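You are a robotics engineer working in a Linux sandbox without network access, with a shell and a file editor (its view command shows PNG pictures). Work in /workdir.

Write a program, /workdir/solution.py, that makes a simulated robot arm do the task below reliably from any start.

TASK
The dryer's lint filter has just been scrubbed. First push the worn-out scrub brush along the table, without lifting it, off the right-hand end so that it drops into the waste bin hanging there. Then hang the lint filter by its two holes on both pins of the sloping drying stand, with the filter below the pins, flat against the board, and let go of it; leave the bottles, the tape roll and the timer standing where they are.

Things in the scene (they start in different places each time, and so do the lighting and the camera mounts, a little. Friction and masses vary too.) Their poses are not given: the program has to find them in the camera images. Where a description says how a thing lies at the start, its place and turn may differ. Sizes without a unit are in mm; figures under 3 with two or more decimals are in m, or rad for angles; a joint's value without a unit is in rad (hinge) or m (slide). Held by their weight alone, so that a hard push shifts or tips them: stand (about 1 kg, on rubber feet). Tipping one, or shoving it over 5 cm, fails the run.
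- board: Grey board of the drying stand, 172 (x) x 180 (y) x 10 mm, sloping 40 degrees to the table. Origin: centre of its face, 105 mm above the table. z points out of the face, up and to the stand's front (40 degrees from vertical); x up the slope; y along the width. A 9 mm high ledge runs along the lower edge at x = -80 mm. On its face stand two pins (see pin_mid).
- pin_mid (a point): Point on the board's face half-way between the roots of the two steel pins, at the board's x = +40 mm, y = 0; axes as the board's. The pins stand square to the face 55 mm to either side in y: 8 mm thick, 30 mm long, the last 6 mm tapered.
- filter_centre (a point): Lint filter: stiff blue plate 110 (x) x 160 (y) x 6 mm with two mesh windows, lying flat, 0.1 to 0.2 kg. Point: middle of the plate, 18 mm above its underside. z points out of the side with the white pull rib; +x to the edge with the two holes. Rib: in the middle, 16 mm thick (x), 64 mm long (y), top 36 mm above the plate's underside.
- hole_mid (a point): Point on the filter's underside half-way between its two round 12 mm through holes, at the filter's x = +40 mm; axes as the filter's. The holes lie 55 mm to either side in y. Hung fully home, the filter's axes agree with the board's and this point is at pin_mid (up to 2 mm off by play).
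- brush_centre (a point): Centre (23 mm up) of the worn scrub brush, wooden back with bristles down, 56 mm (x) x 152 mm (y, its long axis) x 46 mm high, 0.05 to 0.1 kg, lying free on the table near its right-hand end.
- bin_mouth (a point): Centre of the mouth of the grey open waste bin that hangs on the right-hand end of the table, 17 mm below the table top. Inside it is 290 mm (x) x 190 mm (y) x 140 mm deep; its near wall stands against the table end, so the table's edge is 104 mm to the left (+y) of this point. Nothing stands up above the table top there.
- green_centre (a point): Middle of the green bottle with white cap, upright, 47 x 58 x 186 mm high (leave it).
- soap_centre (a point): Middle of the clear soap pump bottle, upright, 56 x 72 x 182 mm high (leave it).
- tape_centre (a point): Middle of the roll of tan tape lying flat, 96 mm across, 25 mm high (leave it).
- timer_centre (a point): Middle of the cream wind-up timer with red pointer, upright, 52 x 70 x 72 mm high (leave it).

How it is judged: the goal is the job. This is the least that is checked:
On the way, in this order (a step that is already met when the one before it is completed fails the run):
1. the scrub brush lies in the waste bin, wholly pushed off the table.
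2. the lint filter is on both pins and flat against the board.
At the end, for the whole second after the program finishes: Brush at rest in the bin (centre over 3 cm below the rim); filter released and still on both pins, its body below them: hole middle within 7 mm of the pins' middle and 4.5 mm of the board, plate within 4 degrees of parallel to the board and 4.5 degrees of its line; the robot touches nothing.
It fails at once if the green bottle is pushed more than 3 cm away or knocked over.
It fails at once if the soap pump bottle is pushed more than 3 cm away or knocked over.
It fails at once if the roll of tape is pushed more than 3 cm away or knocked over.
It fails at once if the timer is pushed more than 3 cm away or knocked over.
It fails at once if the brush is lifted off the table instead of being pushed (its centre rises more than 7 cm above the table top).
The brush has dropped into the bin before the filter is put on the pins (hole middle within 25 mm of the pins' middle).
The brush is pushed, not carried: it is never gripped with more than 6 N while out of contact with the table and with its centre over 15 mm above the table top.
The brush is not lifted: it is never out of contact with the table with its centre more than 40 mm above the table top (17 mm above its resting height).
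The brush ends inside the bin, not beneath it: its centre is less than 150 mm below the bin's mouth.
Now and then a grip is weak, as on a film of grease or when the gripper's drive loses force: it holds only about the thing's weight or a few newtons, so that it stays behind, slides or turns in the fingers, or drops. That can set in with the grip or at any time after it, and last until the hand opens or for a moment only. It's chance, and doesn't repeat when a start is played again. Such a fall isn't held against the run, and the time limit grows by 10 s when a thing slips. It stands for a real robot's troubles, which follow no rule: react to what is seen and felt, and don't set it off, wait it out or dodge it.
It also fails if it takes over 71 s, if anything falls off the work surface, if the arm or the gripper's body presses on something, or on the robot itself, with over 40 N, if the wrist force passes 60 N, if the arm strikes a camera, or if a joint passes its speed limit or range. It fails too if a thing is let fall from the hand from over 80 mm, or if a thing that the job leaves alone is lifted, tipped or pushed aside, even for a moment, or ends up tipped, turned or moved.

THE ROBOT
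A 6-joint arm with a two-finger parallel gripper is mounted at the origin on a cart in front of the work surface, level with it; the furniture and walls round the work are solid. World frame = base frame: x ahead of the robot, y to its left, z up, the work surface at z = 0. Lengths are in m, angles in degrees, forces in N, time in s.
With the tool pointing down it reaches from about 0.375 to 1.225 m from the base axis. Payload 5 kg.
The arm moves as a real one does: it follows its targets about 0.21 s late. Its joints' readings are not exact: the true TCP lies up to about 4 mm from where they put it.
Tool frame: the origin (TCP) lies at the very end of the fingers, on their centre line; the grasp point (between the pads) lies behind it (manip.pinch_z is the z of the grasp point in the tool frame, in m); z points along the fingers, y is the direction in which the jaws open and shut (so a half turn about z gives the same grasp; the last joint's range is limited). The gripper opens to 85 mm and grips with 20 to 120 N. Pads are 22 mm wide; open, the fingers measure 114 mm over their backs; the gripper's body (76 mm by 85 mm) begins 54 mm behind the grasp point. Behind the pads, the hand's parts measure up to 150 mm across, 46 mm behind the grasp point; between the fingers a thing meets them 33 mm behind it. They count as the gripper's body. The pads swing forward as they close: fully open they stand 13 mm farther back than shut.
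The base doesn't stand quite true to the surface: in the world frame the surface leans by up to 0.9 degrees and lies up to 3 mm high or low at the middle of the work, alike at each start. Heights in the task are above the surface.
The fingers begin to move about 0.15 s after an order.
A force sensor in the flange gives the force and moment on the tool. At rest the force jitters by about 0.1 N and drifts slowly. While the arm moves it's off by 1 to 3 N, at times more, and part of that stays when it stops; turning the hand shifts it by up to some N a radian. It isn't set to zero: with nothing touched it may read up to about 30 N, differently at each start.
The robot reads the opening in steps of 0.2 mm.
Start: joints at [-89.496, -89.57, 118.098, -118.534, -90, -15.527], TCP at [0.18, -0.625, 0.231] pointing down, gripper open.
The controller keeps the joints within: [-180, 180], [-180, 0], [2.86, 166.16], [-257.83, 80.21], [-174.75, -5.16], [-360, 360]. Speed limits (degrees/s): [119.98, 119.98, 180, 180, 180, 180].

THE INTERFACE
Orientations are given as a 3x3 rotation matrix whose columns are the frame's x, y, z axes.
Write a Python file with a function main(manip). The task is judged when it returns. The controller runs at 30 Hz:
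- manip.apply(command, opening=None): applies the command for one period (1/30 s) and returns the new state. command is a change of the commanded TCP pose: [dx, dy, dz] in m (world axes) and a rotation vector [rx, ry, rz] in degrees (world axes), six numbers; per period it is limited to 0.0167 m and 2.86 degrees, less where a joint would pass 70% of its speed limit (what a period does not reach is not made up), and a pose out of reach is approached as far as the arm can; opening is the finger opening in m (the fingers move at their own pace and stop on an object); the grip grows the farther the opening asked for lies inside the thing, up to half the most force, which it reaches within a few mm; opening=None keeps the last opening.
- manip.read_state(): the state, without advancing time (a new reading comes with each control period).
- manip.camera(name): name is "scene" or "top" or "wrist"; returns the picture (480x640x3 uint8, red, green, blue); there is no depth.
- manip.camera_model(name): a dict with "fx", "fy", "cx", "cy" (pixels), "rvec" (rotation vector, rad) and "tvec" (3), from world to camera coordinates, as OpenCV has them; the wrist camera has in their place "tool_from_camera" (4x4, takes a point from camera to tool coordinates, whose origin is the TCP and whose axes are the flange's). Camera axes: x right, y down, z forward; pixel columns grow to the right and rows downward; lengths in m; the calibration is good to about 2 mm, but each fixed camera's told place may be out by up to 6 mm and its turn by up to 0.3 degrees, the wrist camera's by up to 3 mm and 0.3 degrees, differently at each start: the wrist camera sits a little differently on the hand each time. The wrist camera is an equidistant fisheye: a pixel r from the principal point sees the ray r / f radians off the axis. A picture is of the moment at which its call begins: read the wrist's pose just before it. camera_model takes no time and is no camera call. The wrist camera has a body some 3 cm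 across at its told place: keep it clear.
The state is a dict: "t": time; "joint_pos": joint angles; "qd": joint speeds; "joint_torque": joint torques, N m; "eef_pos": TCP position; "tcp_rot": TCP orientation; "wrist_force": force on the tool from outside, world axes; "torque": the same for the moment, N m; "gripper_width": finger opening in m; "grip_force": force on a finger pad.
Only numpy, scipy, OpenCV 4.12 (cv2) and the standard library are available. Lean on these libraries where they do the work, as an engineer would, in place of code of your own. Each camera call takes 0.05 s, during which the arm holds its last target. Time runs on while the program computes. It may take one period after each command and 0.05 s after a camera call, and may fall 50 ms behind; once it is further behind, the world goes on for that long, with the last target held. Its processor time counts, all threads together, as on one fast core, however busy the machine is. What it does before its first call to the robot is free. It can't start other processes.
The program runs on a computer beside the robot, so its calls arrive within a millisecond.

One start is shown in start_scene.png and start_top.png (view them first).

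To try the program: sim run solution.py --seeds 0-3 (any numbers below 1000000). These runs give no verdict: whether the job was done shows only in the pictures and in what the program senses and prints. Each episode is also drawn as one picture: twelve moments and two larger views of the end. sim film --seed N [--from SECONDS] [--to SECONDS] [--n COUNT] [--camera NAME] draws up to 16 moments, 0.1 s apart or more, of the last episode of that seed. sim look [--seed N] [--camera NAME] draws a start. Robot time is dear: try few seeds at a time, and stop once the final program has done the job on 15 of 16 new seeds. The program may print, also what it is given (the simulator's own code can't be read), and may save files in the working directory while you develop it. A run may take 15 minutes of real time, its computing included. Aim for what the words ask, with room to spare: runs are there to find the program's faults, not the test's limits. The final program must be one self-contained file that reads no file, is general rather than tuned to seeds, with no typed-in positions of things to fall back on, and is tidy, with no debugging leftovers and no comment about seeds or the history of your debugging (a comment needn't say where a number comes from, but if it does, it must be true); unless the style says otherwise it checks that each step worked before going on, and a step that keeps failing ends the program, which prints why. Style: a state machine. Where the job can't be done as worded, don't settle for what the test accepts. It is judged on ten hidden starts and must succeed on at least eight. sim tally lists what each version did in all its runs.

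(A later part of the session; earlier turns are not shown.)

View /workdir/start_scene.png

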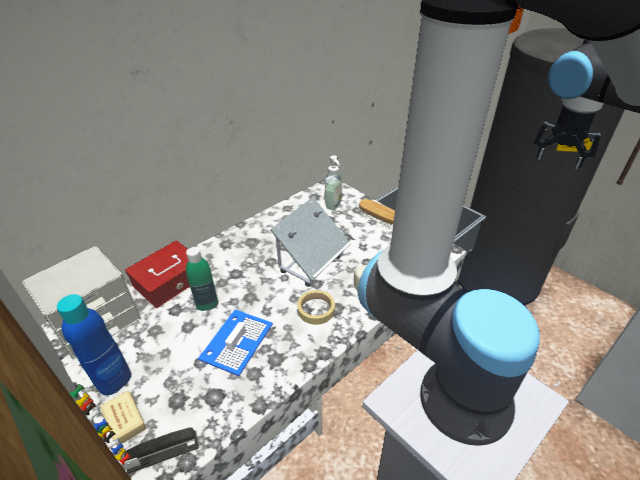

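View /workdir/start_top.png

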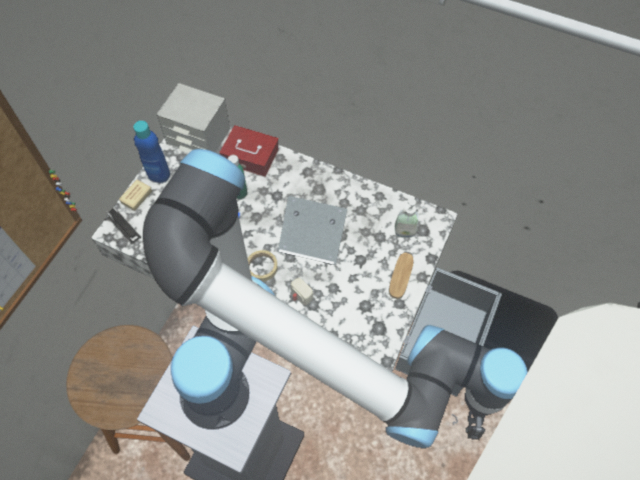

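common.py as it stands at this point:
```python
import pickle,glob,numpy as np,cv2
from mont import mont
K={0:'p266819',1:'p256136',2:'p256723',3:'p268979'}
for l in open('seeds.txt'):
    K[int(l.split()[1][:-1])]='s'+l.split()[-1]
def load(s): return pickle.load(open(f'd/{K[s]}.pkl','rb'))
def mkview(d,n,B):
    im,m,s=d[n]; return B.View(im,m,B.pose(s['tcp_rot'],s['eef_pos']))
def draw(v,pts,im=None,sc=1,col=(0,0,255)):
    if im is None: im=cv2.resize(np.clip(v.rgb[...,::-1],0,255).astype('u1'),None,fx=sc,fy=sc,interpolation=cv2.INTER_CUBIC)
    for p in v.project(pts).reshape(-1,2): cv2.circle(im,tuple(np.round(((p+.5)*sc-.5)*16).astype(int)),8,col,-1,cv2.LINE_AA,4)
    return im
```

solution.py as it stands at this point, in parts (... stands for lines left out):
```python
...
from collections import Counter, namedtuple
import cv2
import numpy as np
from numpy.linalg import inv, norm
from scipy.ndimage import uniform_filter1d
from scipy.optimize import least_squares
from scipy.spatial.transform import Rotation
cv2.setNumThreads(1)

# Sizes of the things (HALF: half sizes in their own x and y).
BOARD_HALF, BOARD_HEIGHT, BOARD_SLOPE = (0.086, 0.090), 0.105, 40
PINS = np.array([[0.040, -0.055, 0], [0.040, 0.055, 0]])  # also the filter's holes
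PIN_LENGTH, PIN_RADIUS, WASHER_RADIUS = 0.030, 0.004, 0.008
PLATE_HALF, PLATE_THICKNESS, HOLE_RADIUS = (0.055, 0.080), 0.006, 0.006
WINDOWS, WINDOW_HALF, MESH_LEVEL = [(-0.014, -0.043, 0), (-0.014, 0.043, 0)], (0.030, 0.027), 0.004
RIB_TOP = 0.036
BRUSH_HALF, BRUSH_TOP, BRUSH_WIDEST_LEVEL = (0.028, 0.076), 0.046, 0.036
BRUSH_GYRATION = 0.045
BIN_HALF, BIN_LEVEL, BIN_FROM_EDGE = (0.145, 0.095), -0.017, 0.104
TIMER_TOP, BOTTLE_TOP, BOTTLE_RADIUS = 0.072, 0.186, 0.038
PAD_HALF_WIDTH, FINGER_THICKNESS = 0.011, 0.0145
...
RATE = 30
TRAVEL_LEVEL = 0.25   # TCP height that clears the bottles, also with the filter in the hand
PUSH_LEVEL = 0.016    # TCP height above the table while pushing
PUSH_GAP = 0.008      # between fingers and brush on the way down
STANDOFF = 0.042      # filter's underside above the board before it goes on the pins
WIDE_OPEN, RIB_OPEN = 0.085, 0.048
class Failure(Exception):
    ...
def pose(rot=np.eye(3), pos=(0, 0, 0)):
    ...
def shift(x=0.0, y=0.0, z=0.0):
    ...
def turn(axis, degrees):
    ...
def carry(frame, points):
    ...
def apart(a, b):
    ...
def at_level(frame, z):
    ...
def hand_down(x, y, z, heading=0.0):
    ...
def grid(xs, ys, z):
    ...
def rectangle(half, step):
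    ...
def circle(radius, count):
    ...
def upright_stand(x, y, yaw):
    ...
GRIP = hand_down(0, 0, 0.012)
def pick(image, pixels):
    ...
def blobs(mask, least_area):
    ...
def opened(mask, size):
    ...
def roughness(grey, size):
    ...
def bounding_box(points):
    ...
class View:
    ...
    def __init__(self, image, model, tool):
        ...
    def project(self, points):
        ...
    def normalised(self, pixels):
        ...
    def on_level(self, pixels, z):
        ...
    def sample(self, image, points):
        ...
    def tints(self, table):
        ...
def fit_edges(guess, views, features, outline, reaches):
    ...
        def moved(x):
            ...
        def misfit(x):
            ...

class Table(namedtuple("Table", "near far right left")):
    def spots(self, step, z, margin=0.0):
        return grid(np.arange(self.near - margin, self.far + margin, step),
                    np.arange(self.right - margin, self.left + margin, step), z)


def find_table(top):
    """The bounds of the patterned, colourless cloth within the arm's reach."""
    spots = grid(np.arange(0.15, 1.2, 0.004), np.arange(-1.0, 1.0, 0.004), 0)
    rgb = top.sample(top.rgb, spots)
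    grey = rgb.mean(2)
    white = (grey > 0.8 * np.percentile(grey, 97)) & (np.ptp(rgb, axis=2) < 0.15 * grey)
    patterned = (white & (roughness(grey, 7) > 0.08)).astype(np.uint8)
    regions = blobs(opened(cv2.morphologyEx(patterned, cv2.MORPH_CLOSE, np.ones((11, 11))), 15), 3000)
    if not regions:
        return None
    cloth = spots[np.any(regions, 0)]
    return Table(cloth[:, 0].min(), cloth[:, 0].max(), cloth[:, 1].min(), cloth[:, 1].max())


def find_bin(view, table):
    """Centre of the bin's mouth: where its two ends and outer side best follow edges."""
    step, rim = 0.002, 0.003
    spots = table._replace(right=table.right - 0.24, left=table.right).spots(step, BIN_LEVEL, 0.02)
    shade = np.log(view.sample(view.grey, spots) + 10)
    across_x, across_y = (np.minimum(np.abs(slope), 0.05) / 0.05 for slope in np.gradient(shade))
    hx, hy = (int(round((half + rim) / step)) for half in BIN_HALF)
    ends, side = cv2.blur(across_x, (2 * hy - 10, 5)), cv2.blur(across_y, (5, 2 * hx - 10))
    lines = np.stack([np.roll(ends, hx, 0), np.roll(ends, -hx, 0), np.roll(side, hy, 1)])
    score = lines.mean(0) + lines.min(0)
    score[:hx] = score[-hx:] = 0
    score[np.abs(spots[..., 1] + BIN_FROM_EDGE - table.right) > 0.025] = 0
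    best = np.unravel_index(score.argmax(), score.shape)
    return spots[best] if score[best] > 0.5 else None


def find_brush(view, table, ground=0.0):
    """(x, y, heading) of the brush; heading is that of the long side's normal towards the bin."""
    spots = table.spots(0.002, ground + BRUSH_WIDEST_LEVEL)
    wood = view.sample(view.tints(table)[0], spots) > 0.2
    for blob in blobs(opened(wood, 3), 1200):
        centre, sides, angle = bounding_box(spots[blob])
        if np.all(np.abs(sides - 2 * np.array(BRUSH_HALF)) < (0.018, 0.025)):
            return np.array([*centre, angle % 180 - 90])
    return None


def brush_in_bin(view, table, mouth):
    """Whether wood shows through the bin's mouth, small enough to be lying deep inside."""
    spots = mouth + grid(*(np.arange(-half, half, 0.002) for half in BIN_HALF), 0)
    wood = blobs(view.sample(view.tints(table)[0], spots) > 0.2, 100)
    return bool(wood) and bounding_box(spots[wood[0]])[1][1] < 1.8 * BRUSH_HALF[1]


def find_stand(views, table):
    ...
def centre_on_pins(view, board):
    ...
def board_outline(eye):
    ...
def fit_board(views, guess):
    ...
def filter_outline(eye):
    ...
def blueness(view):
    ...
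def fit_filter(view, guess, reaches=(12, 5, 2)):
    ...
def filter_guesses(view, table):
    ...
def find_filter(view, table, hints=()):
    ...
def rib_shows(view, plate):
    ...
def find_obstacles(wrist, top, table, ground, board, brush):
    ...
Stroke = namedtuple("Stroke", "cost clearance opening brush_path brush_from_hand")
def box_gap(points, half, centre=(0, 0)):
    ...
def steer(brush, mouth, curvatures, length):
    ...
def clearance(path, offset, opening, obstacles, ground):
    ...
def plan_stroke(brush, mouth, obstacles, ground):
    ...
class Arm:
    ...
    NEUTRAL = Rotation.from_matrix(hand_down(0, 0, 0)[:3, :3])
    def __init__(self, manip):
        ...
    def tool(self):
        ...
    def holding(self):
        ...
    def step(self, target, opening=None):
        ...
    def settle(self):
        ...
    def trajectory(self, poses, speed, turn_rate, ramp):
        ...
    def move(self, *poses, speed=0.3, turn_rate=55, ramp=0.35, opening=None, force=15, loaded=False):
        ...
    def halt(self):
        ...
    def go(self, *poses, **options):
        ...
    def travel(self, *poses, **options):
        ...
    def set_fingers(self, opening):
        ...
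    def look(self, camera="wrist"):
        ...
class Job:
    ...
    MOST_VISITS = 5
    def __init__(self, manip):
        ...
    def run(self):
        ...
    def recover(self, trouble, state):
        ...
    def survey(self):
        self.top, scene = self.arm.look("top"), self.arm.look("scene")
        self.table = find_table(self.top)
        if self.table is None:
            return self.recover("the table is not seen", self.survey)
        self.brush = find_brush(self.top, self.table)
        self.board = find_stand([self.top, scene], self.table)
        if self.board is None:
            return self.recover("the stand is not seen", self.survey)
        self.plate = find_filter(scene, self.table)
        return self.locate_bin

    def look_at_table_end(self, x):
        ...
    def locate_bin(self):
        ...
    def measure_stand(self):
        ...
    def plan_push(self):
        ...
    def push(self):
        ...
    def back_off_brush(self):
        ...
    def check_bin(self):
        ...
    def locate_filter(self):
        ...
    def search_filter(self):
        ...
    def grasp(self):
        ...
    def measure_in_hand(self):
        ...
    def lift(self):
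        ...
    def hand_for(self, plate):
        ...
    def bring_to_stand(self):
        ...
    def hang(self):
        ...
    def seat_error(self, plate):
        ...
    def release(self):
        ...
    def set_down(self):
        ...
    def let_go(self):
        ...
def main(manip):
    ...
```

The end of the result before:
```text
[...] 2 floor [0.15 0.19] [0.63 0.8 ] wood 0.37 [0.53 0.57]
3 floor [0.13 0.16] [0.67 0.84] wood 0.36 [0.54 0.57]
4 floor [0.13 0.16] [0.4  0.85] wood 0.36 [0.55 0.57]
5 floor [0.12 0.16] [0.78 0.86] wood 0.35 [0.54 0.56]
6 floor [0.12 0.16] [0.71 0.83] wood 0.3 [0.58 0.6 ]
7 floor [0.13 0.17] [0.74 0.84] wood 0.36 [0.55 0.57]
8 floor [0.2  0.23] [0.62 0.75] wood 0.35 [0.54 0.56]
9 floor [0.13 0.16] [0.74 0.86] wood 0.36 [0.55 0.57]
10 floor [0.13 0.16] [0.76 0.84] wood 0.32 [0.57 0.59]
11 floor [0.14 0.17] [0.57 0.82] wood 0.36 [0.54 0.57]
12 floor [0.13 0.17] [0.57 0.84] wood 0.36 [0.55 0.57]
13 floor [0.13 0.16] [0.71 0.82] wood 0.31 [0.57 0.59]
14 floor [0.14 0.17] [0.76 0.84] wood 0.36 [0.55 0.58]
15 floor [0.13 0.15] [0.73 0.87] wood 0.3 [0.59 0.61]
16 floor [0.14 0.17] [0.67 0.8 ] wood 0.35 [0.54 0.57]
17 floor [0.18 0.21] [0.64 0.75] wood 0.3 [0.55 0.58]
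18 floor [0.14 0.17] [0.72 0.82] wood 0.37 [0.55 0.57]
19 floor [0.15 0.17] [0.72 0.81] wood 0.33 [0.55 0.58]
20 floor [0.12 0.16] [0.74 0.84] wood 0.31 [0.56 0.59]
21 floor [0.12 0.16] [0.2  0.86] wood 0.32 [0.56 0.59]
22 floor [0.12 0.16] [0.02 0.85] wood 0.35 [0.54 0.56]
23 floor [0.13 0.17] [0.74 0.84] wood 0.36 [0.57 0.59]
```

```bash
cd /workdir; cat > t6.py <<'E'
from common import *
import solution as B
np.set_printoptions(precision=2,suppress=True,linewidth=170)
def desc(T): return np.r_[T[:3,3]*1000,B.Rotation.from_matrix(T[:3,:3]).as_euler('ZYX',degrees=True)].round(2)
for cx,hx,cy,hy,ml in [(-14,30,43,27,4),(-14.2,29.8,43,27,4),(-14.3,29.7,43,27,5),(-14.2,29.8,43,27,3),(-14,30,43,27,6),(-14.2,29.8,43.1,26.9,4)]:
  B.WINDOWS=[(cx/1e3,-cy/1e3,0),(cx/1e3,cy/1e3,0)];B.WINDOW_HALF=(hx/1e3,hy/1e3);B.MESH_LEVEL=ml/1e3
  print(cx,hx,cy,hy,ml)
  for f in glob.glob('d/c*'):
    L,Bd,F=pickle.load(open(f,'rb')); V=[None]+[mkview(d,'wrist',B) for d in L[1:]]
    tb=B.find_table(mkview(L[0],'top',B)); F=B.find_filter(V[4],tb); r=[]
    for i in range(4,12):
        F2,sh=B.fit_filter(V[i],F if i<8 else V[i].tool@H); H=B.inv(V[i].tool)@F2; r.append(np.r_[desc(B.GRIP@H)[4:],F2[2,3]*1000])
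    r=np.array(r); print('  pitch',r[:,0],'roll',r[:,1],'z',r[:3,2])
E
python3 t6.py
```

```text
-14 30 43 27 4
  pitch [ 0.28 -0.57 -1.01 -1.13 -1.27 -1.34 -1.51 -1.37] roll [-0.35 -0.21 -0.67 -0.75 -0.27 -0.33 -0.4  -0.31] z [-8.39 -8.06 -8.06]
  pitch [-0.62 -0.59 -1.02 -1.04 -1.17 -0.49 -1.22 -0.7 ] roll [ 0.   -0.23 -0.47 -0.47 -0.39 -0.33 -0.39 -0.3 ] z [-5.44 -5.45 -5.34]
-14.2 29.8 43 27 4
  pitch [ 0.52 -0.34 -0.34 -0.34 -0.35 -0.35 -0.5  -0.31] roll [-0.37 -0.16 -0.56 -0.49 -0.28 -0.24 -0.39 -0.27] z [-8.36 -8.03 -8.17]
  pitch [-0.2   0.13 -0.05 -0.41 -0.21 -0.25 -0.28 -0.31] roll [ 0.   -0.2  -0.4  -0.35 -0.27 -0.26 -0.29 -0.23] z [-5.45 -5.56 -5.56]
-14.3 29.7 43 27 5
  pitch [ 0.43  0.27  0.27 -0.68 -0.12 -0.08 -0.27 -0.06] roll [-0.31 -0.22 -0.76 -0.66 -0.3  -0.17 -0.36 -0.2 ] z [-8.54 -8.37 -8.41]
  pitch [ 0.05  0.65  0.39 -0.6  -0.51  0.16 -0.07 -0.07] roll [ 0.03 -0.21 -0.89 -0.49 -0.48 -0.18 -0.31 -0.27] z [-5.73 -5.69 -6.01]
-14.2 29.8 43 27 3
  pitch [ 0.56 -0.09 -0.3  -0.4  -0.32 -0.31 -0.52 -0.28] roll [-0.47 -0.35 -0.48 -0.59 -0.33 -0.16 -0.39 -0.25] z [-8.23 -8.   -7.95]
  pitch [-0.32  0.23 -0.17 -0.26 -0.21 -0.2  -0.3  -0.28] roll [-0.03 -0.2  -0.   -0.32 -0.31 -0.24 -0.35 -0.21] z [-5.21 -5.39 -5.16]
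-14 30 43 27 6
  pitch [-0.07 -0.66 -1.23 -1.29 -1.36 -1.32 -1.6  -1.38] roll [-0.34 -0.22 -0.79 -0.85 -0.45 -0.37 -0.45 -0.39] z [-8.75 -8.2  -8.06]
  pitch [-0.8  -0.84 -1.15 -1.16 -1.13 -0.97 -1.05 -1.08] roll [ 0.17 -0.39 -1.3  -0.69 -0.65 -0.56 -0.62 -0.49] z [-5.72 -5.35 -5.86]
-14.2 29.8 43.1 26.9 4
  pitch [ 0.53 -0.34 -0.2  -0.43 -0.25 -0.33 -0.5  -0.33] roll [-0.44 -0.23 -0.59 -0.52 -0.3  -0.24 -0.38 -0.29] z [-8.32 -7.97 -8.15]
  pitch [-0.29  0.08 -0.03 -0.38 -0.22 -0.24 -0.26 -0.29] roll [-0.14 -0.22 -0.41 -0.35 -0.27 -0.26 -0.29 -0.26] z [-5.36 -5.54 -5.57]
```

```bash
cd /workdir; python3 - <<'E'
s=open('/workdir/solution.py').read()
def rep(a,b):
    global s
    assert s.count(a)==1,a
    s=s.replace(a,b)
rep("WINDOWS, WINDOW_HALF, MESH_LEVEL = [(-0.014, -0.043, 0), (-0.014, 0.043, 0)], (0.030, 0.027), 0.004",
"WINDOWS = [(-0.0142, -0.043, 0), (-0.0142, 0.043, 0)]\nWINDOW_HALF, MESH_LEVEL = (0.0298, 0.027), 0.003")
rep(s[s.index("def find_table(top)"):s.index("def find_bin")],'''def find_table(top, scene):
    """The bounds of the patterned, colourless cloth within the arm's reach."""
    spots = grid(np.arange(0.15, 1.2, 0.004), np.arange(-1.0, 1.0, 0.004), 0)
    seen = []
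    for view in (top, scene):
        rgb = view.sample(view.rgb, spots)
        grey = rgb.mean(2)
        white = (grey > 0.8 * np.percentile(grey, 97)) & (np.ptp(rgb, axis=2) < 0.15 * grey)
        patterned = (white & (roughness(grey, 7) > 0.08)).astype(np.uint8)
        regions = blobs(opened(cv2.morphologyEx(patterned, cv2.MORPH_CLOSE, np.ones((11, 11))), 15), 3000)
        if not regions:
            return None
        seen.append(spots[np.any(regions, 0)])
    # The arm hides the left end from the top camera.
    return Table(seen[0][:, 0].min(), seen[0][:, 0].max(), seen[0][:, 1].min(), np.vstack(seen)[:, 1].max())


''')
rep('''def find_brush(view''','''def woodiness(view, table):
    """1 where a pixel has the colour of the brush's back, else 0."""
    yellow, green = view.tints(table)
    return ((yellow > 0.2) & (green > -0.7 * yellow)).astype(np.float32)


def find_brush(view''')
rep("spots = table.spots(0.002, ground + BRUSH_WIDEST_LEVEL)\n    wood = view.sample(view.tints(table)[0], spots) > 0.2","spots = table.spots(0.002, ground + BRUSH_WIDEST_LEVEL, 0.03)\n    wood = view.sample(woodiness(view, table), spots) > 0.5")
rep("view.sample(view.tints(table)[0], spots) > 0.2, 100)","view.sample(woodiness(view, table), spots) > 0.5, 100)")
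rep("find_table(self.top)","find_table(self.top, scene)")
open('/workdir/solution.py','w').write(s)
E
cat > rec_tail.py <<'E'

import pickle
_main=main
class Rec:
    def __init__(s,m): s.m=m; s.steps=[]; s.pics=[]
    def apply(s,c,o=None):
        st=s.m.apply(c,o); s.steps.append(st); return st
    def read_state(s): return s.m.read_state()
    def camera_model(s,n): return s.m.camera_model(n)
    def camera(s,n):
        st=s.m.read_state(); im=s.m.camera(n); s.pics.append((n,im,s.m.camera_model(n),st)); return im
_ps=plan_stroke
def plan_stroke(*a):
    r=_ps(*a); print('   stroke',np.round(a[0],3),'mouth',np.round(a[1],3),'cost %.3f gap %.3f open %.3f'%r[:3],'off',r.brush_from_hand[1,3].round(3),'end',r.brush_path[-1].round(3)); PL.append((a,tuple(r))); return r
PL=[]
_se=Job.seat_error
def se(self,p):
    r=_se(self,p); print('   seat',np.round(np.array(r)*[1e3,1e3,1],2),np.round((inv(self.board)@p)[:3,3]*1e3,1)); return r
Job.seat_error=se
_mi=Job.measure_in_hand
def mi(self):
    r=_mi(self); H=GRIP@self.in_hand
    if r is None or r[0]>.001 or r[1]>1: print('   inhand',r and np.round(r,4),np.round(H[:3,3]*1e3,1),Rotation.from_matrix(H[:3,:3]).as_rotvec(degrees=True).round(1),round(self.arm.state['grip_force'],1))
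    return r
Job.measure_in_hand=mi
def main(manip):
    r=Rec(manip); key=int(abs(manip.camera_model('top')['tvec'][0])*1e6); print('key',key)
    try: _main(r)
    finally: pickle.dump((r.pics,r.steps,PL),open(f'/workdir/d/r{key}.pkl','wb'))
E
cat > dev.sh <<'E'
cat solution.py rec_tail.py > dev.py; sim run dev.py --seeds $1 | tee -a devlog.txt
E
python3 - <<'E'
from common import *
import solution as B
for s in range(24):
    d=load(s)[0]; top,sc=[mkview(d,n,B) for n in ('top','scene')]
    tb=B.find_table(top,sc); print(s,np.round(tb,3),B.find_brush(top,tb).round(3),B.find_stand([top,sc],tb)[:2,3].round(3))
E
sh dev.sh 0,10
```

```text
0 [ 0.306  0.842 -0.412  0.516] [  0.515  -0.301 -14.621] [ 0.648 -0.052]
1 [ 0.278  0.83  -0.404  0.516] [ 0.522 -0.196 -3.18 ] [ 0.626 -0.014]
2 [ 0.31   0.846 -0.408  0.524] [ 0.444 -0.137 21.801] [0.622 0.06 ]
3 [ 0.286  0.834 -0.416  0.516] [ 0.495 -0.168 33.69 ] [0.676 0.046]
4 [ 0.266  0.83  -0.412  0.516] [ 0.377 -0.178  3.468] [ 0.578 -0.082]
5 [ 0.282  0.834 -0.416  0.516] [ 0.441 -0.294 22.249] [ 0.606 -0.056]
6 [ 0.286  0.834 -0.412  0.52 ] [ 0.428 -0.275 -3.814] [ 0.568 -0.112]
7 [ 0.274  0.838 -0.412  0.516] [ 0.357 -0.305  7.125] [ 0.658 -0.076]
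8 [ 0.286  0.834 -0.416  0.512] [ 0.433 -0.211 -5.194] [0.628 0.052]
9 [ 0.31   0.846 -0.436  0.52 ] [ 0.398 -0.194 26.565] [0.556 0.068]
10 [ 0.286  0.838 -0.408  0.52 ] [ 0.543 -0.159 29.055] [0.646 0.   ]
11 [ 0.294  0.826 -0.412  0.516] [ 0.43  -0.19   7.306] [ 0.594 -0.01 ]
12 [ 0.286  0.838 -0.408  0.516] [ 0.473 -0.264  8.531] [ 0.688 -0.066]
13 [ 0.29   0.854 -0.408  0.516] [ 0.478 -0.256  3.013] [ 0.626 -0.03 ]
14 [ 0.282  0.834 -0.404  0.52 ] [ 0.541 -0.165 -2.203] [ 0.63  -0.002]
15 [ 0.29   0.834 -0.408  0.516] [ 0.452 -0.23  33.69 ] [0.542 0.054]
16 [ 0.282  0.83  -0.42   0.52 ] [ 0.455 -0.271  9.782] [0.678 0.018]
17 [ 0.282  0.83  -0.408  0.52 ] [ 0.513 -0.211 -3.945] [ 0.594 -0.072]
18 [ 0.286  0.834 -0.404  0.516] [  0.403  -0.157 -36.469] [ 0.592 -0.026]
19 [ 0.282  0.838 -0.404  0.52 ] [ 0.435 -0.319  9.462] [0.63  0.052]
20 [ 0.266  0.834 -0.42   0.512] [ 0.377 -0.274  4.764] [0.65  0.024]
21 [ 0.29   0.846 -0.404  0.516] [ 0.604 -0.208 21.801] [ 0.674 -0.05 ]
22 [ 0.266  0.834 -0.416  0.52 ] [ 0.506 -0.21  40.815] [ 0.686 -0.002]
23 [ 0.306  0.838 -0.42   0.516] [  0.413  -0.211 -16.699] [ 0.552 -0.018]
seed 0: ran (36.18 s, 0.28 s of it while the program computed)
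  peaks (forces smoothed over 0.04 s; joint_speed as a share of its limit): {'wrist_N': 14.73, 'joint_speed': 0.45}
  printed:
    key 266819
      0.0 s  survey
      0.1 s  locate_bin
      2.6 s  measure_stand
      6.0 s  plan_push
       stroke [  0.508  -0.297 -14.744] mouth [ 0.572 -0.5   -0.017] cost 0.005 gap 0.022 open 0.075 off -0.0 end [ 0.581 -0.443 23.438]
      8.0 s  push
     15.3 s  check_bin
     17.4 s  locate_filter
     20.7 s  grasp
       inhand [0.0015 0.2411] [-1.5 -0.1 -0.1] [-0.1 -0.2  0. ] 60.4
     25.5 s  lift
     26.6 s  bring_to_stand
     29.8 s  hang
       seat [0.31 2.34 0.07] [-0.3 -0.   2.3]
     32.9 s  release
       seat [1.51 2.02 0.08] [-1.5 -0.1  1.9]
    Done: the brush is in the bin and the filter hangs on both pins.
seed 10: ran (35.67 s, 0.33 s of it while the program computed)
  peaks (forces smoothed over 0.04 s; joint_speed as a share of its limit): {'wrist_N': 12.71, 'joint_speed': 0.45}
  printed:
    key 261624
      0.0 s  survey
      0.1 s  locate_bin
      2.7 s  measure_stand
      6.1 s  plan_push
       stroke [ 0.544 -0.161 29.055] mouth [ 0.496 -0.496 -0.017] cost 0.042 gap 0.011 open 0.030 off -0.0 end [ 0.493 -0.439 -8.941]
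      8.1 s  push
     16.3 s  check_bin
     18.1 s  locate_filter
     21.3 s  grasp
       inhand [0.0014 0.3035] [ 1.4  0.1 -0.2] [-0.2 -0.2 -0.1] 59.9
     25.2 s  lift
     26.4 s  bring_to_stand
     29.4 s  hang
       seat [0.18 2.56 0.19] [-0.  -0.2  2.4]
     32.4 s  release
       seat [1.28 2.21 0.44] [-1.2 -0.2  1.9]
    Done: the brush is in the bin and the filter hangs on both pins.
seed 0 drawn, picture: /workdir/pics/film_29_0.png
seed 10 drawn, picture: /workdir/pics/film_29_10.png
2 run
```

View /workdir/pics/film_29_10.png

```bash
cd /workdir; cat > ins.py <<'E'
from common import *
import solution as B,sys
np.set_printoptions(precision=2,suppress=True,linewidth=170)
def rec(key):
    P,S,PL=pickle.load(open(f'd/r{key}.pkl','rb'))
    V=[B.View(im,m,B.pose(st['tcp_rot'],st['eef_pos'])) for n,im,m,st in P]
    return P,S,PL,V
def sheet(key,out='m1.png',sc=.6):
    P,S,PL,V=rec(key); o=[]
    for n,im,m,st in P:
        im=cv2.resize(im[...,::-1],None,fx=sc,fy=sc,interpolation=cv2.INTER_AREA); cv2.putText(im,'%.1f'%st['t'],(5,20),0,.7,(0,255,255),2); o.append(im)
    cv2.imwrite(out,mont(o,5))
def trace(key,a,b,k=3):
    P,S,PL,V=rec(key); S=[s for s in S if a<=s['t']<=b]
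    for s in S[::k]: print('%.2f'%s['t'],s['eef_pos']*1e3,s['wrist_force']-S[0]['wrist_force'],'w %.1f g %.1f'%(s['gripper_width']*1e3,s['grip_force']))
E
python3 -c "
from ins import *
sheet(266819); trace(266819,30.5,34.5,2); trace(266819,8,15.5,5);trace(266819,22,26,4)"
```

View /workdir/m1.png

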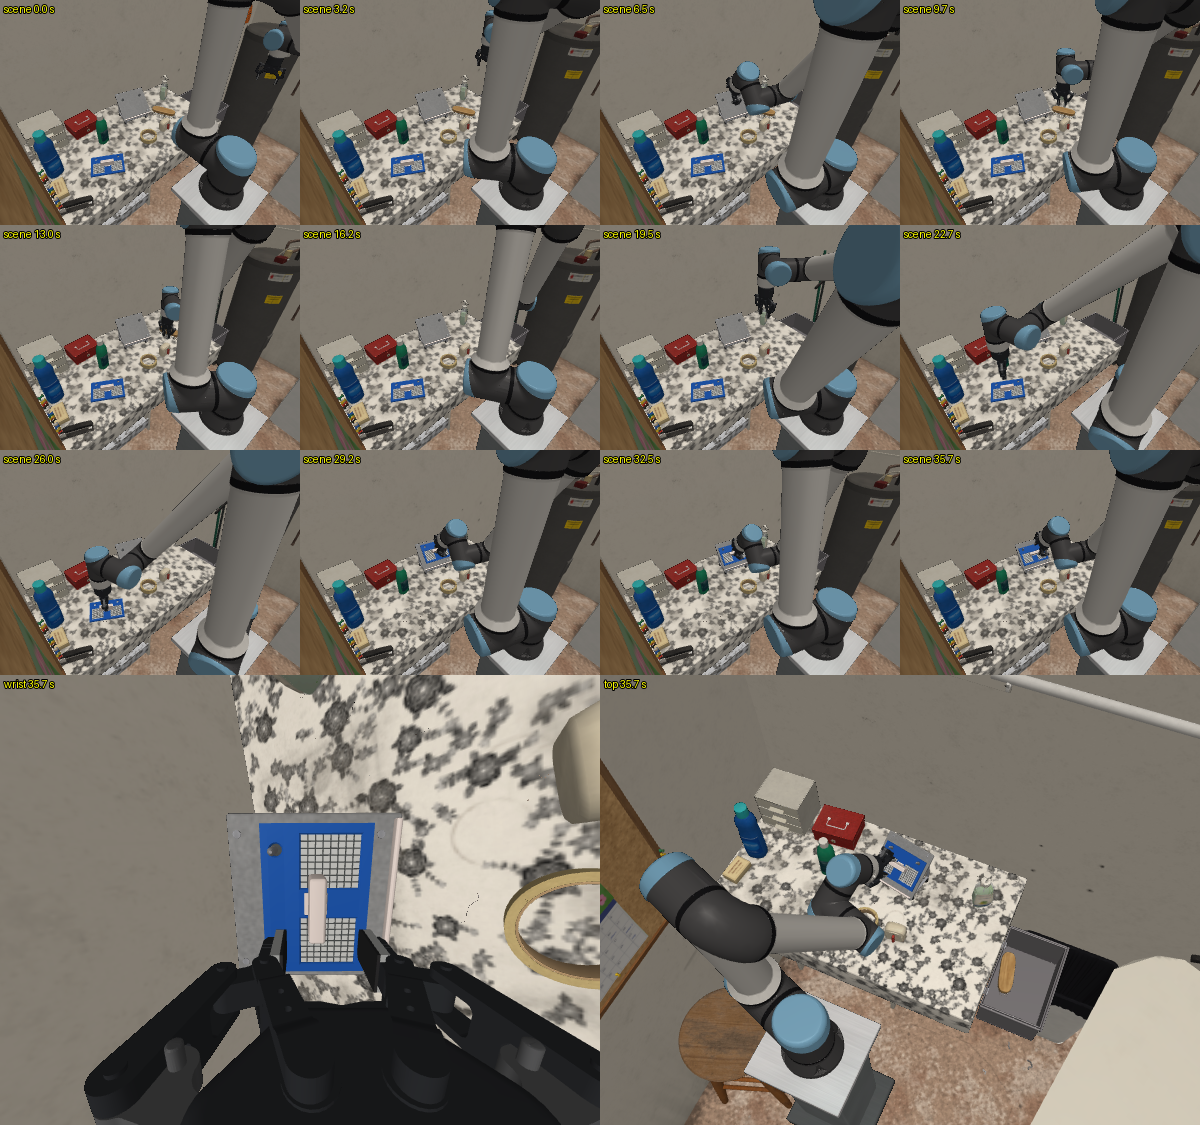

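```text
30.52 [617.56 -37.85 140.56] [0. 0. 0.] w 14.8 g 59.8
30.58 [618.67 -38.16 139.18] [-0.13 -0.18 -0.39] w 14.8 g 59.8
30.65 [619.36 -38.37 138.27] [-0.18  0.42 -0.16] w 14.8 g 59.8
30.72 [619.75 -38.47 137.76] [-0.66  0.67  0.07] w 14.8 g 59.8
30.78 [619.98 -38.54 137.51] [-0.27  0.81  0.42] w 14.8 g 59.8
30.85 [620.09 -38.56 137.36] [-0.03  0.57  0.34] w 14.8 g 59.8
30.97 [620.17 -38.58 137.27] [-0.37  0.48  0.22] w 14.8 g 59.8
31.03 [620.26 -38.6  137.23] [-0.66  0.27  0.42] w 14.8 g 59.8
31.10 [620.42 -38.65 137.02] [-0.57  0.44  0.86] w 14.8 g 59.8
31.17 [620.78 -38.74 136.59] [-0.3   0.37  0.47] w 14.8 g 59.8
31.23 [621.36 -38.92 135.86] [0.15 0.82 0.03] w 14.8 g 59.8
31.30 [622.12 -39.16 134.91] [-0.25  0.69  0.08] w 14.8 g 59.8
31.37 [623.   -39.41 133.82] [-0.53  0.25  0.09] w 14.8 g 59.8
31.43 [623.95 -39.69 132.63] [-0.38 -0.02  0.14] w 14.8 g 59.8
31.50 [624.94 -39.99 131.41] [-0.6   0.5   0.18] w 14.8 g 59.8
31.57 [625.95 -40.3  130.16] [-0.49  0.26  0.4 ] w 14.8 g 59.8
31.63 [626.96 -40.59 128.91] [-0.56  0.57  0.35] w 14.8 g 59.8
31.70 [627.98 -40.9  127.63] [-0.14  0.55  0.03] w 14.8 g 59.8
31.77 [629.02 -41.2  126.37] [-0.25  0.94 -0.05] w 14.8 g 59.8
31.83 [630.05 -41.51 125.1 ] [-0.07  0.85  0.05] w 14.8 g 59.8
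31.90 [631.07 -41.81 123.83] [-0.21  0.22 -0.33] w 14.8 g 59.8
31.97 [632.1  -42.11 122.55] [-0.42  0.28 -0.1 ] w 14.8 g 59.8
32.03 [633.14 -42.42 121.27] [-0.19  0.65  0.36] w 14.8 g 59.8
32.10 [634.17 -42.71 120.01] [-0.33  0.45 -0.12] w 14.8 g 59.8
32.17 [635.19 -43.02 118.72] [-0.63  0.47  0.63] w 14.8 g 59.8
32.23 [636.23 -43.33 117.45] [-0.52  0.55 -0.2 ] w 14.8 g 59.8
32.30 [637.25 -43.63 116.17] [ 0.12  0.34 -0.03] w 14.8 g 59.8
32.37 [638.29 -43.93 114.91] [-0.8   0.61  0.35] w 14.8 g 59.8
32.43 [639.3  -44.22 113.65] [-0.35  0.18 -0.28] w 14.8 g 59.8
32.50 [640.23 -44.51 112.52] [-0.49  0.99 -0.06] w 14.8 g 59.8
32.57 [640.96 -44.73 111.59] [-5.95  2.13  5.6 ] w 14.8 g 61.1
32.63 [641.67 -44.94 111.47] [-9.14  2.27 15.41] w 14.8 g 62.4
32.70 [641.71 -44.96 111.5 ] [-5.04  1.43  9.34] w 14.8 g 61.3
32.77 [641.37 -44.87 111.37] [-0.96  0.23  1.57] w 14.8 g 60.1
32.83 [641.12 -44.8  111.33] [-1.    0.07  0.89] w 14.8 g 60.0
32.95 [640.93 -44.72 111.38] [-0.4   0.05  0.12] w 14.8 g 59.8
33.02 [640.89 -44.71 111.4 ] [-0.82  0.06  0.27] w 14.8 g 59.8
33.08 [640.86 -44.7  111.41] [-0.67  0.03  0.8 ] w 16.3 g 0.5
33.15 [640.93 -44.73 111.53] [-0.43  0.23  1.98] w 25.7 g 0.0
33.22 [640.97 -44.73 111.58] [-0.43  0.27  2.27] w 35.7 g 0.0
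33.28 [640.97 -44.73 111.59] [-0.72  0.07  1.93] w 45.6 g 0.0
33.35 [640.96 -44.73 111.6 ] [-0.29  0.1   1.9 ] w 48.1 g 0.0
33.42 [640.96 -44.73 111.59] [-0.45  0.03  1.81] w 48.1 g 0.0
33.48 [640.95 -44.73 111.59] [-0.42  0.36  1.85] w 48.1 g 0.0
33.55 [640.8  -44.72 111.76] [-0.21  0.03  1.49] w 48.1 g 0.0
33.62 [640.18 -44.54 112.49] [0.31 0.28 0.89] w 48.1 g 0.0
33.68 [638.85 -44.15 114.15] [0.68 0.05 1.08] w 48.1 g 0.0
33.75 [636.6  -43.5  116.94] [ 0.91 -0.15 -0.05] w 48.1 g 0.0
33.82 [633.31 -42.55 120.95] [ 1.78 -0.14  1.2 ] w 48.1 g 0.0
33.88 [629.09 -41.32 126.33] [ 0.84 -0.79  0.97] w 48.1 g 0.0
33.95 [624.08 -39.86 132.7 ] [ 0.39 -0.2   1.4 ] w 48.1 g 0.0
34.02 [618.56 -38.23 139.66] [-0.32  0.15  2.42] w 48.1 g 0.0
34.08 [612.9  -36.56 146.81] [0.4  0.05 1.92] w 48.1 g 0.0
34.15 [607.52 -34.97 153.53] [0.79 0.16 1.59] w 48.1 g 0.0
34.22 [602.79 -33.56 159.44] [-0.77 -0.02  0.76] w 48.1 g 0.0
34.28 [598.85 -32.39 164.17] [-0.24  0.35  1.6 ] w 48.1 g 0.0
34.35 [595.91 -31.52 167.7 ] [0.77 0.05 1.4 ] w 48.1 g 0.0
34.42 [593.98 -30.93 170.  ] [-0.37 -0.25  1.47] w 48.1 g 0.0
34.48 [592.84 -30.62 171.3 ] [0.17 0.21 1.4 ] w 48.1 g 0.0
8.00 [ 515.12 -240.81  250.  ] [0. 0. 0.] w 85.1 g 0.0
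8.30 [ 515.11 -241.07  250.01] [ 0.25 -0.1  -0.07] w 83.6 g 0.0
8.47 [ 515.94 -242.8   250.  ] [-0.54 -0.38  0.12] w 75.0 g 0.0
8.63 [ 517.92 -246.73  245.94] [ 0.22 -1.82  0.31] w 75.0 g 0.0
8.80 [ 519.8  -250.37  225.85] [ 1.2  -1.03  1.24] w 75.0 g 0.0
8.97 [ 520.81 -252.07  186.61] [ 0.11 -2.82  1.84] w 75.0 g 0.0
9.13 [ 520.78 -252.23  142.93] [ 1.01 -1.65  0.21] w 75.0 g 0.0
9.30 [ 520.3  -251.84  113.6 ] [ 0.77 -1.75 -1.11] w 75.0 g 0.0
9.47 [ 520.12 -251.68  102.93] [ 0.78 -1.9  -0.01] w 75.0 g 0.0
9.63 [ 520.17 -251.69  100.58] [ 0.87 -1.53  0.25] w 75.0 g 0.0
9.80 [ 520.18 -251.7   100.11] [ 0.68 -1.65  0.31] w 75.0 g 0.0
9.97 [ 520.23 -251.75   98.93] [ 0.05 -1.99  0.48] w 75.0 g 0.0
10.13 [ 520.27 -251.79   93.52] [ 1.43 -1.06  0.28] w 75.0 g 0.0
10.30 [ 520.28 -251.81   83.05] [ 0.98 -1.79  1.02] w 75.0 g 0.0
10.47 [ 520.27 -251.8    70.32] [ 1.42 -0.68  0.43] w 75.0 g 0.0
10.63 [ 520.26 -251.79   57.11] [ 1.41 -2.33  0.73] w 75.0 g 0.0
10.80 [ 520.27 -251.79   43.8 ] [ 0.18 -2.04  0.58] w 75.0 g 0.0
10.97 [ 520.26 -251.8    30.56] [ 1.1  -1.15  0.08] w 75.0 g 0.0
11.13 [ 520.19 -251.74   19.42] [ 0.43 -1.99  0.16] w 75.0 g 0.0
11.30 [ 520.13 -251.68   13.11] [ 0.15 -1.66  0.26] w 75.0 g 0.0
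11.47 [ 520.15 -251.7    11.24] [ 0.28 -1.35 -0.12] w 75.0 g 0.0
11.63 [ 520.17 -251.72   10.86] [ 0.37 -1.38  0.6 ] w 75.0 g 0.0
11.80 [ 519.65 -253.48   10.78] [ 1.18 -0.7   0.32] w 75.0 g 0.0
11.97 [ 517.29 -259.78   10.78] [ 0.88 -0.85 -0.51] w 75.0 g 0.0
12.13 [ 513.95 -267.26   10.77] [ 0.28 -0.46 -0.41] w 75.0 g 0.1
12.30 [ 511.04 -274.96   10.76] [-0.79  0.4  -0.31] w 75.0 g 0.1
12.47 [ 509.05 -282.94   10.77] [-1.46  1.28  0.45] w 75.0 g 0.1
12.63 [ 508.09 -291.1    10.76] [-2.59  0.87  0.72] w 75.0 g 0.1
12.80 [ 508.5  -299.98   10.76] [-2.79  0.93  0.04] w 75.0 g 0.1
12.97 [ 510.1  -308.12   10.78] [-2.68 -0.32  0.89] w 75.0 g 0.1
13.13 [ 510.93 -311.46   10.77] [-3.42  0.4   0.55] w 75.0 g 0.1
13.30 [ 511.12 -312.22   10.76] [-3.48 -0.04 -0.35] w 75.0 g 0.1
13.47 [ 511.16 -312.37   10.76] [-3.84  0.57  0.01] w 75.0 g 0.1
13.68 [ 511.41 -312.9    10.75] [-3.64  0.76  0.16] w 75.0 g 0.1
13.85 [ 514.2  -318.14   10.74] [-4.41  0.91  0.66] w 75.0 g 0.1
14.02 [ 520.83 -328.56   10.78] [-4.24  0.45  0.18] w 75.0 g 0.1
14.18 [ 529.54 -340.06   10.79] [-3.92  0.49  0.55] w 75.0 g 0.1
14.35 [ 538.54 -351.88   10.79] [-2.81  0.66  0.02] w 75.0 g 0.1
14.52 [ 546.32 -364.57   10.8 ] [-2.79  1.03  0.64] w 75.0 g 0.1
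14.68 [ 552.8  -378.01   10.79] [-2.97  0.91  0.07] w 75.0 g 0.1
14.85 [ 558.84 -391.62   10.8 ] [-2.93  0.11 -0.28] w 75.0 g 0.0
15.02 [ 563.42 -402.21   10.81] [-2.93 -0.41 -0.43] w 75.0 g 0.0
15.18 [ 565.13 -406.2    10.79] [-2.99  0.34  0.22] w 75.0 g 0.0
15.35 [ 565.5  -407.04   10.78] [-2.76 -0.15  0.22] w 75.0 g 0.0
22.02 [485.   344.23 250.01] [0. 0. 0.] w 48.1 g 0.0
22.15 [484.67 345.01 250.  ] [-0.15 -0.72 -0.3 ] w 48.1 g 0.0
22.28 [484.41 345.79 249.43] [-0.22 -1.38  0.79] w 48.1 g 0.0
22.42 [484.35 346.51 242.77] [-0.73 -1.58  1.37] w 48.1 g 0.0
22.55 [484.47 347.06 224.24] [-0.77 -2.46  0.99] w 48.1 g 0.0
22.68 [484.78 347.37 193.31] [-0.93 -2.8   1.7 ] w 48.1 g 0.0
22.82 [484.93 347.47 156.  ] [ 0.12 -1.36  0.2 ] w 48.1 g 0.0
22.95 [484.65 347.37 120.4 ] [-1.35 -1.66 -0.06] w 48.1 g 0.0
23.08 [484.13 347.18  94.62] [-1.03 -2.25  0.04] w 48.1 g 0.0
23.22 [483.78 347.04  81.67] [-0.83 -1.86  0.24] w 48.1 g 0.0
23.35 [483.73 347.04  77.37] [-0.2  -1.96  0.37] w 48.1 g 0.0
23.48 [483.78 347.06  76.18] [-0.27 -2.08  0.65] w 48.1 g 0.0
23.67 [483.8  347.08  75.81] [-0.64 -2.39  0.51] w 48.1 g 0.0
23.80 [483.88 347.05  75.39] [-0.32 -2.26  0.94] w 48.1 g 0.0
23.93 [484.15 346.95  72.48] [-0.03 -2.12  0.61] w 48.1 g 0.0
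24.07 [484.75 346.64  65.49] [-0.87 -1.88  0.25] w 48.1 g 0.0
24.20 [485.52 346.14  54.6 ] [-0.31 -2.38  1.05] w 48.1 g 0.0
24.33 [486.17 345.68  42.04] [-0.55 -2.94  1.34] w 48.1 g 0.0
24.47 [486.53 345.34  29.07] [-1.17 -2.57  0.74] w 48.1 g 0.0
24.60 [486.61 345.13  17.95] [-0.45 -2.04  0.99] w 48.1 g 0.0
24.73 [486.57 345.    10.53] [-1.48 -2.45  0.42] w 48.1 g 0.0
24.87 [486.58 344.95   7.34] [-0.66 -2.28  0.26] w 48.1 g 0.0
25.00 [486.62 344.95   6.35] [-0.75 -2.33  0.49] w 48.1 g 0.0
25.13 [486.65 344.97   6.11] [-0.48 -2.24  0.44] w 48.1 g 0.0
25.27 [486.65 344.96   6.03] [-0.46 -2.46  0.17] w 37.2 g 0.0
25.40 [486.66 344.96   6.01] [ 0.47 -4.8   0.33] w 17.1 g 0.1
25.53 [486.87 345.05   6.17] [-0.64 -2.28  3.62] w 14.8 g 60.4
25.72 [486.72 345.     6.3 ] [-0.93 -1.82 -1.15] w 14.8 g 59.8
25.85 [486.4  344.94   9.21] [-0.6  -2.6  -2.07] w 14.8 g 59.8
25.98 [486.39 345.02  17.9 ] [-0.77 -2.05 -1.62] w 14.8 g 59.8
```

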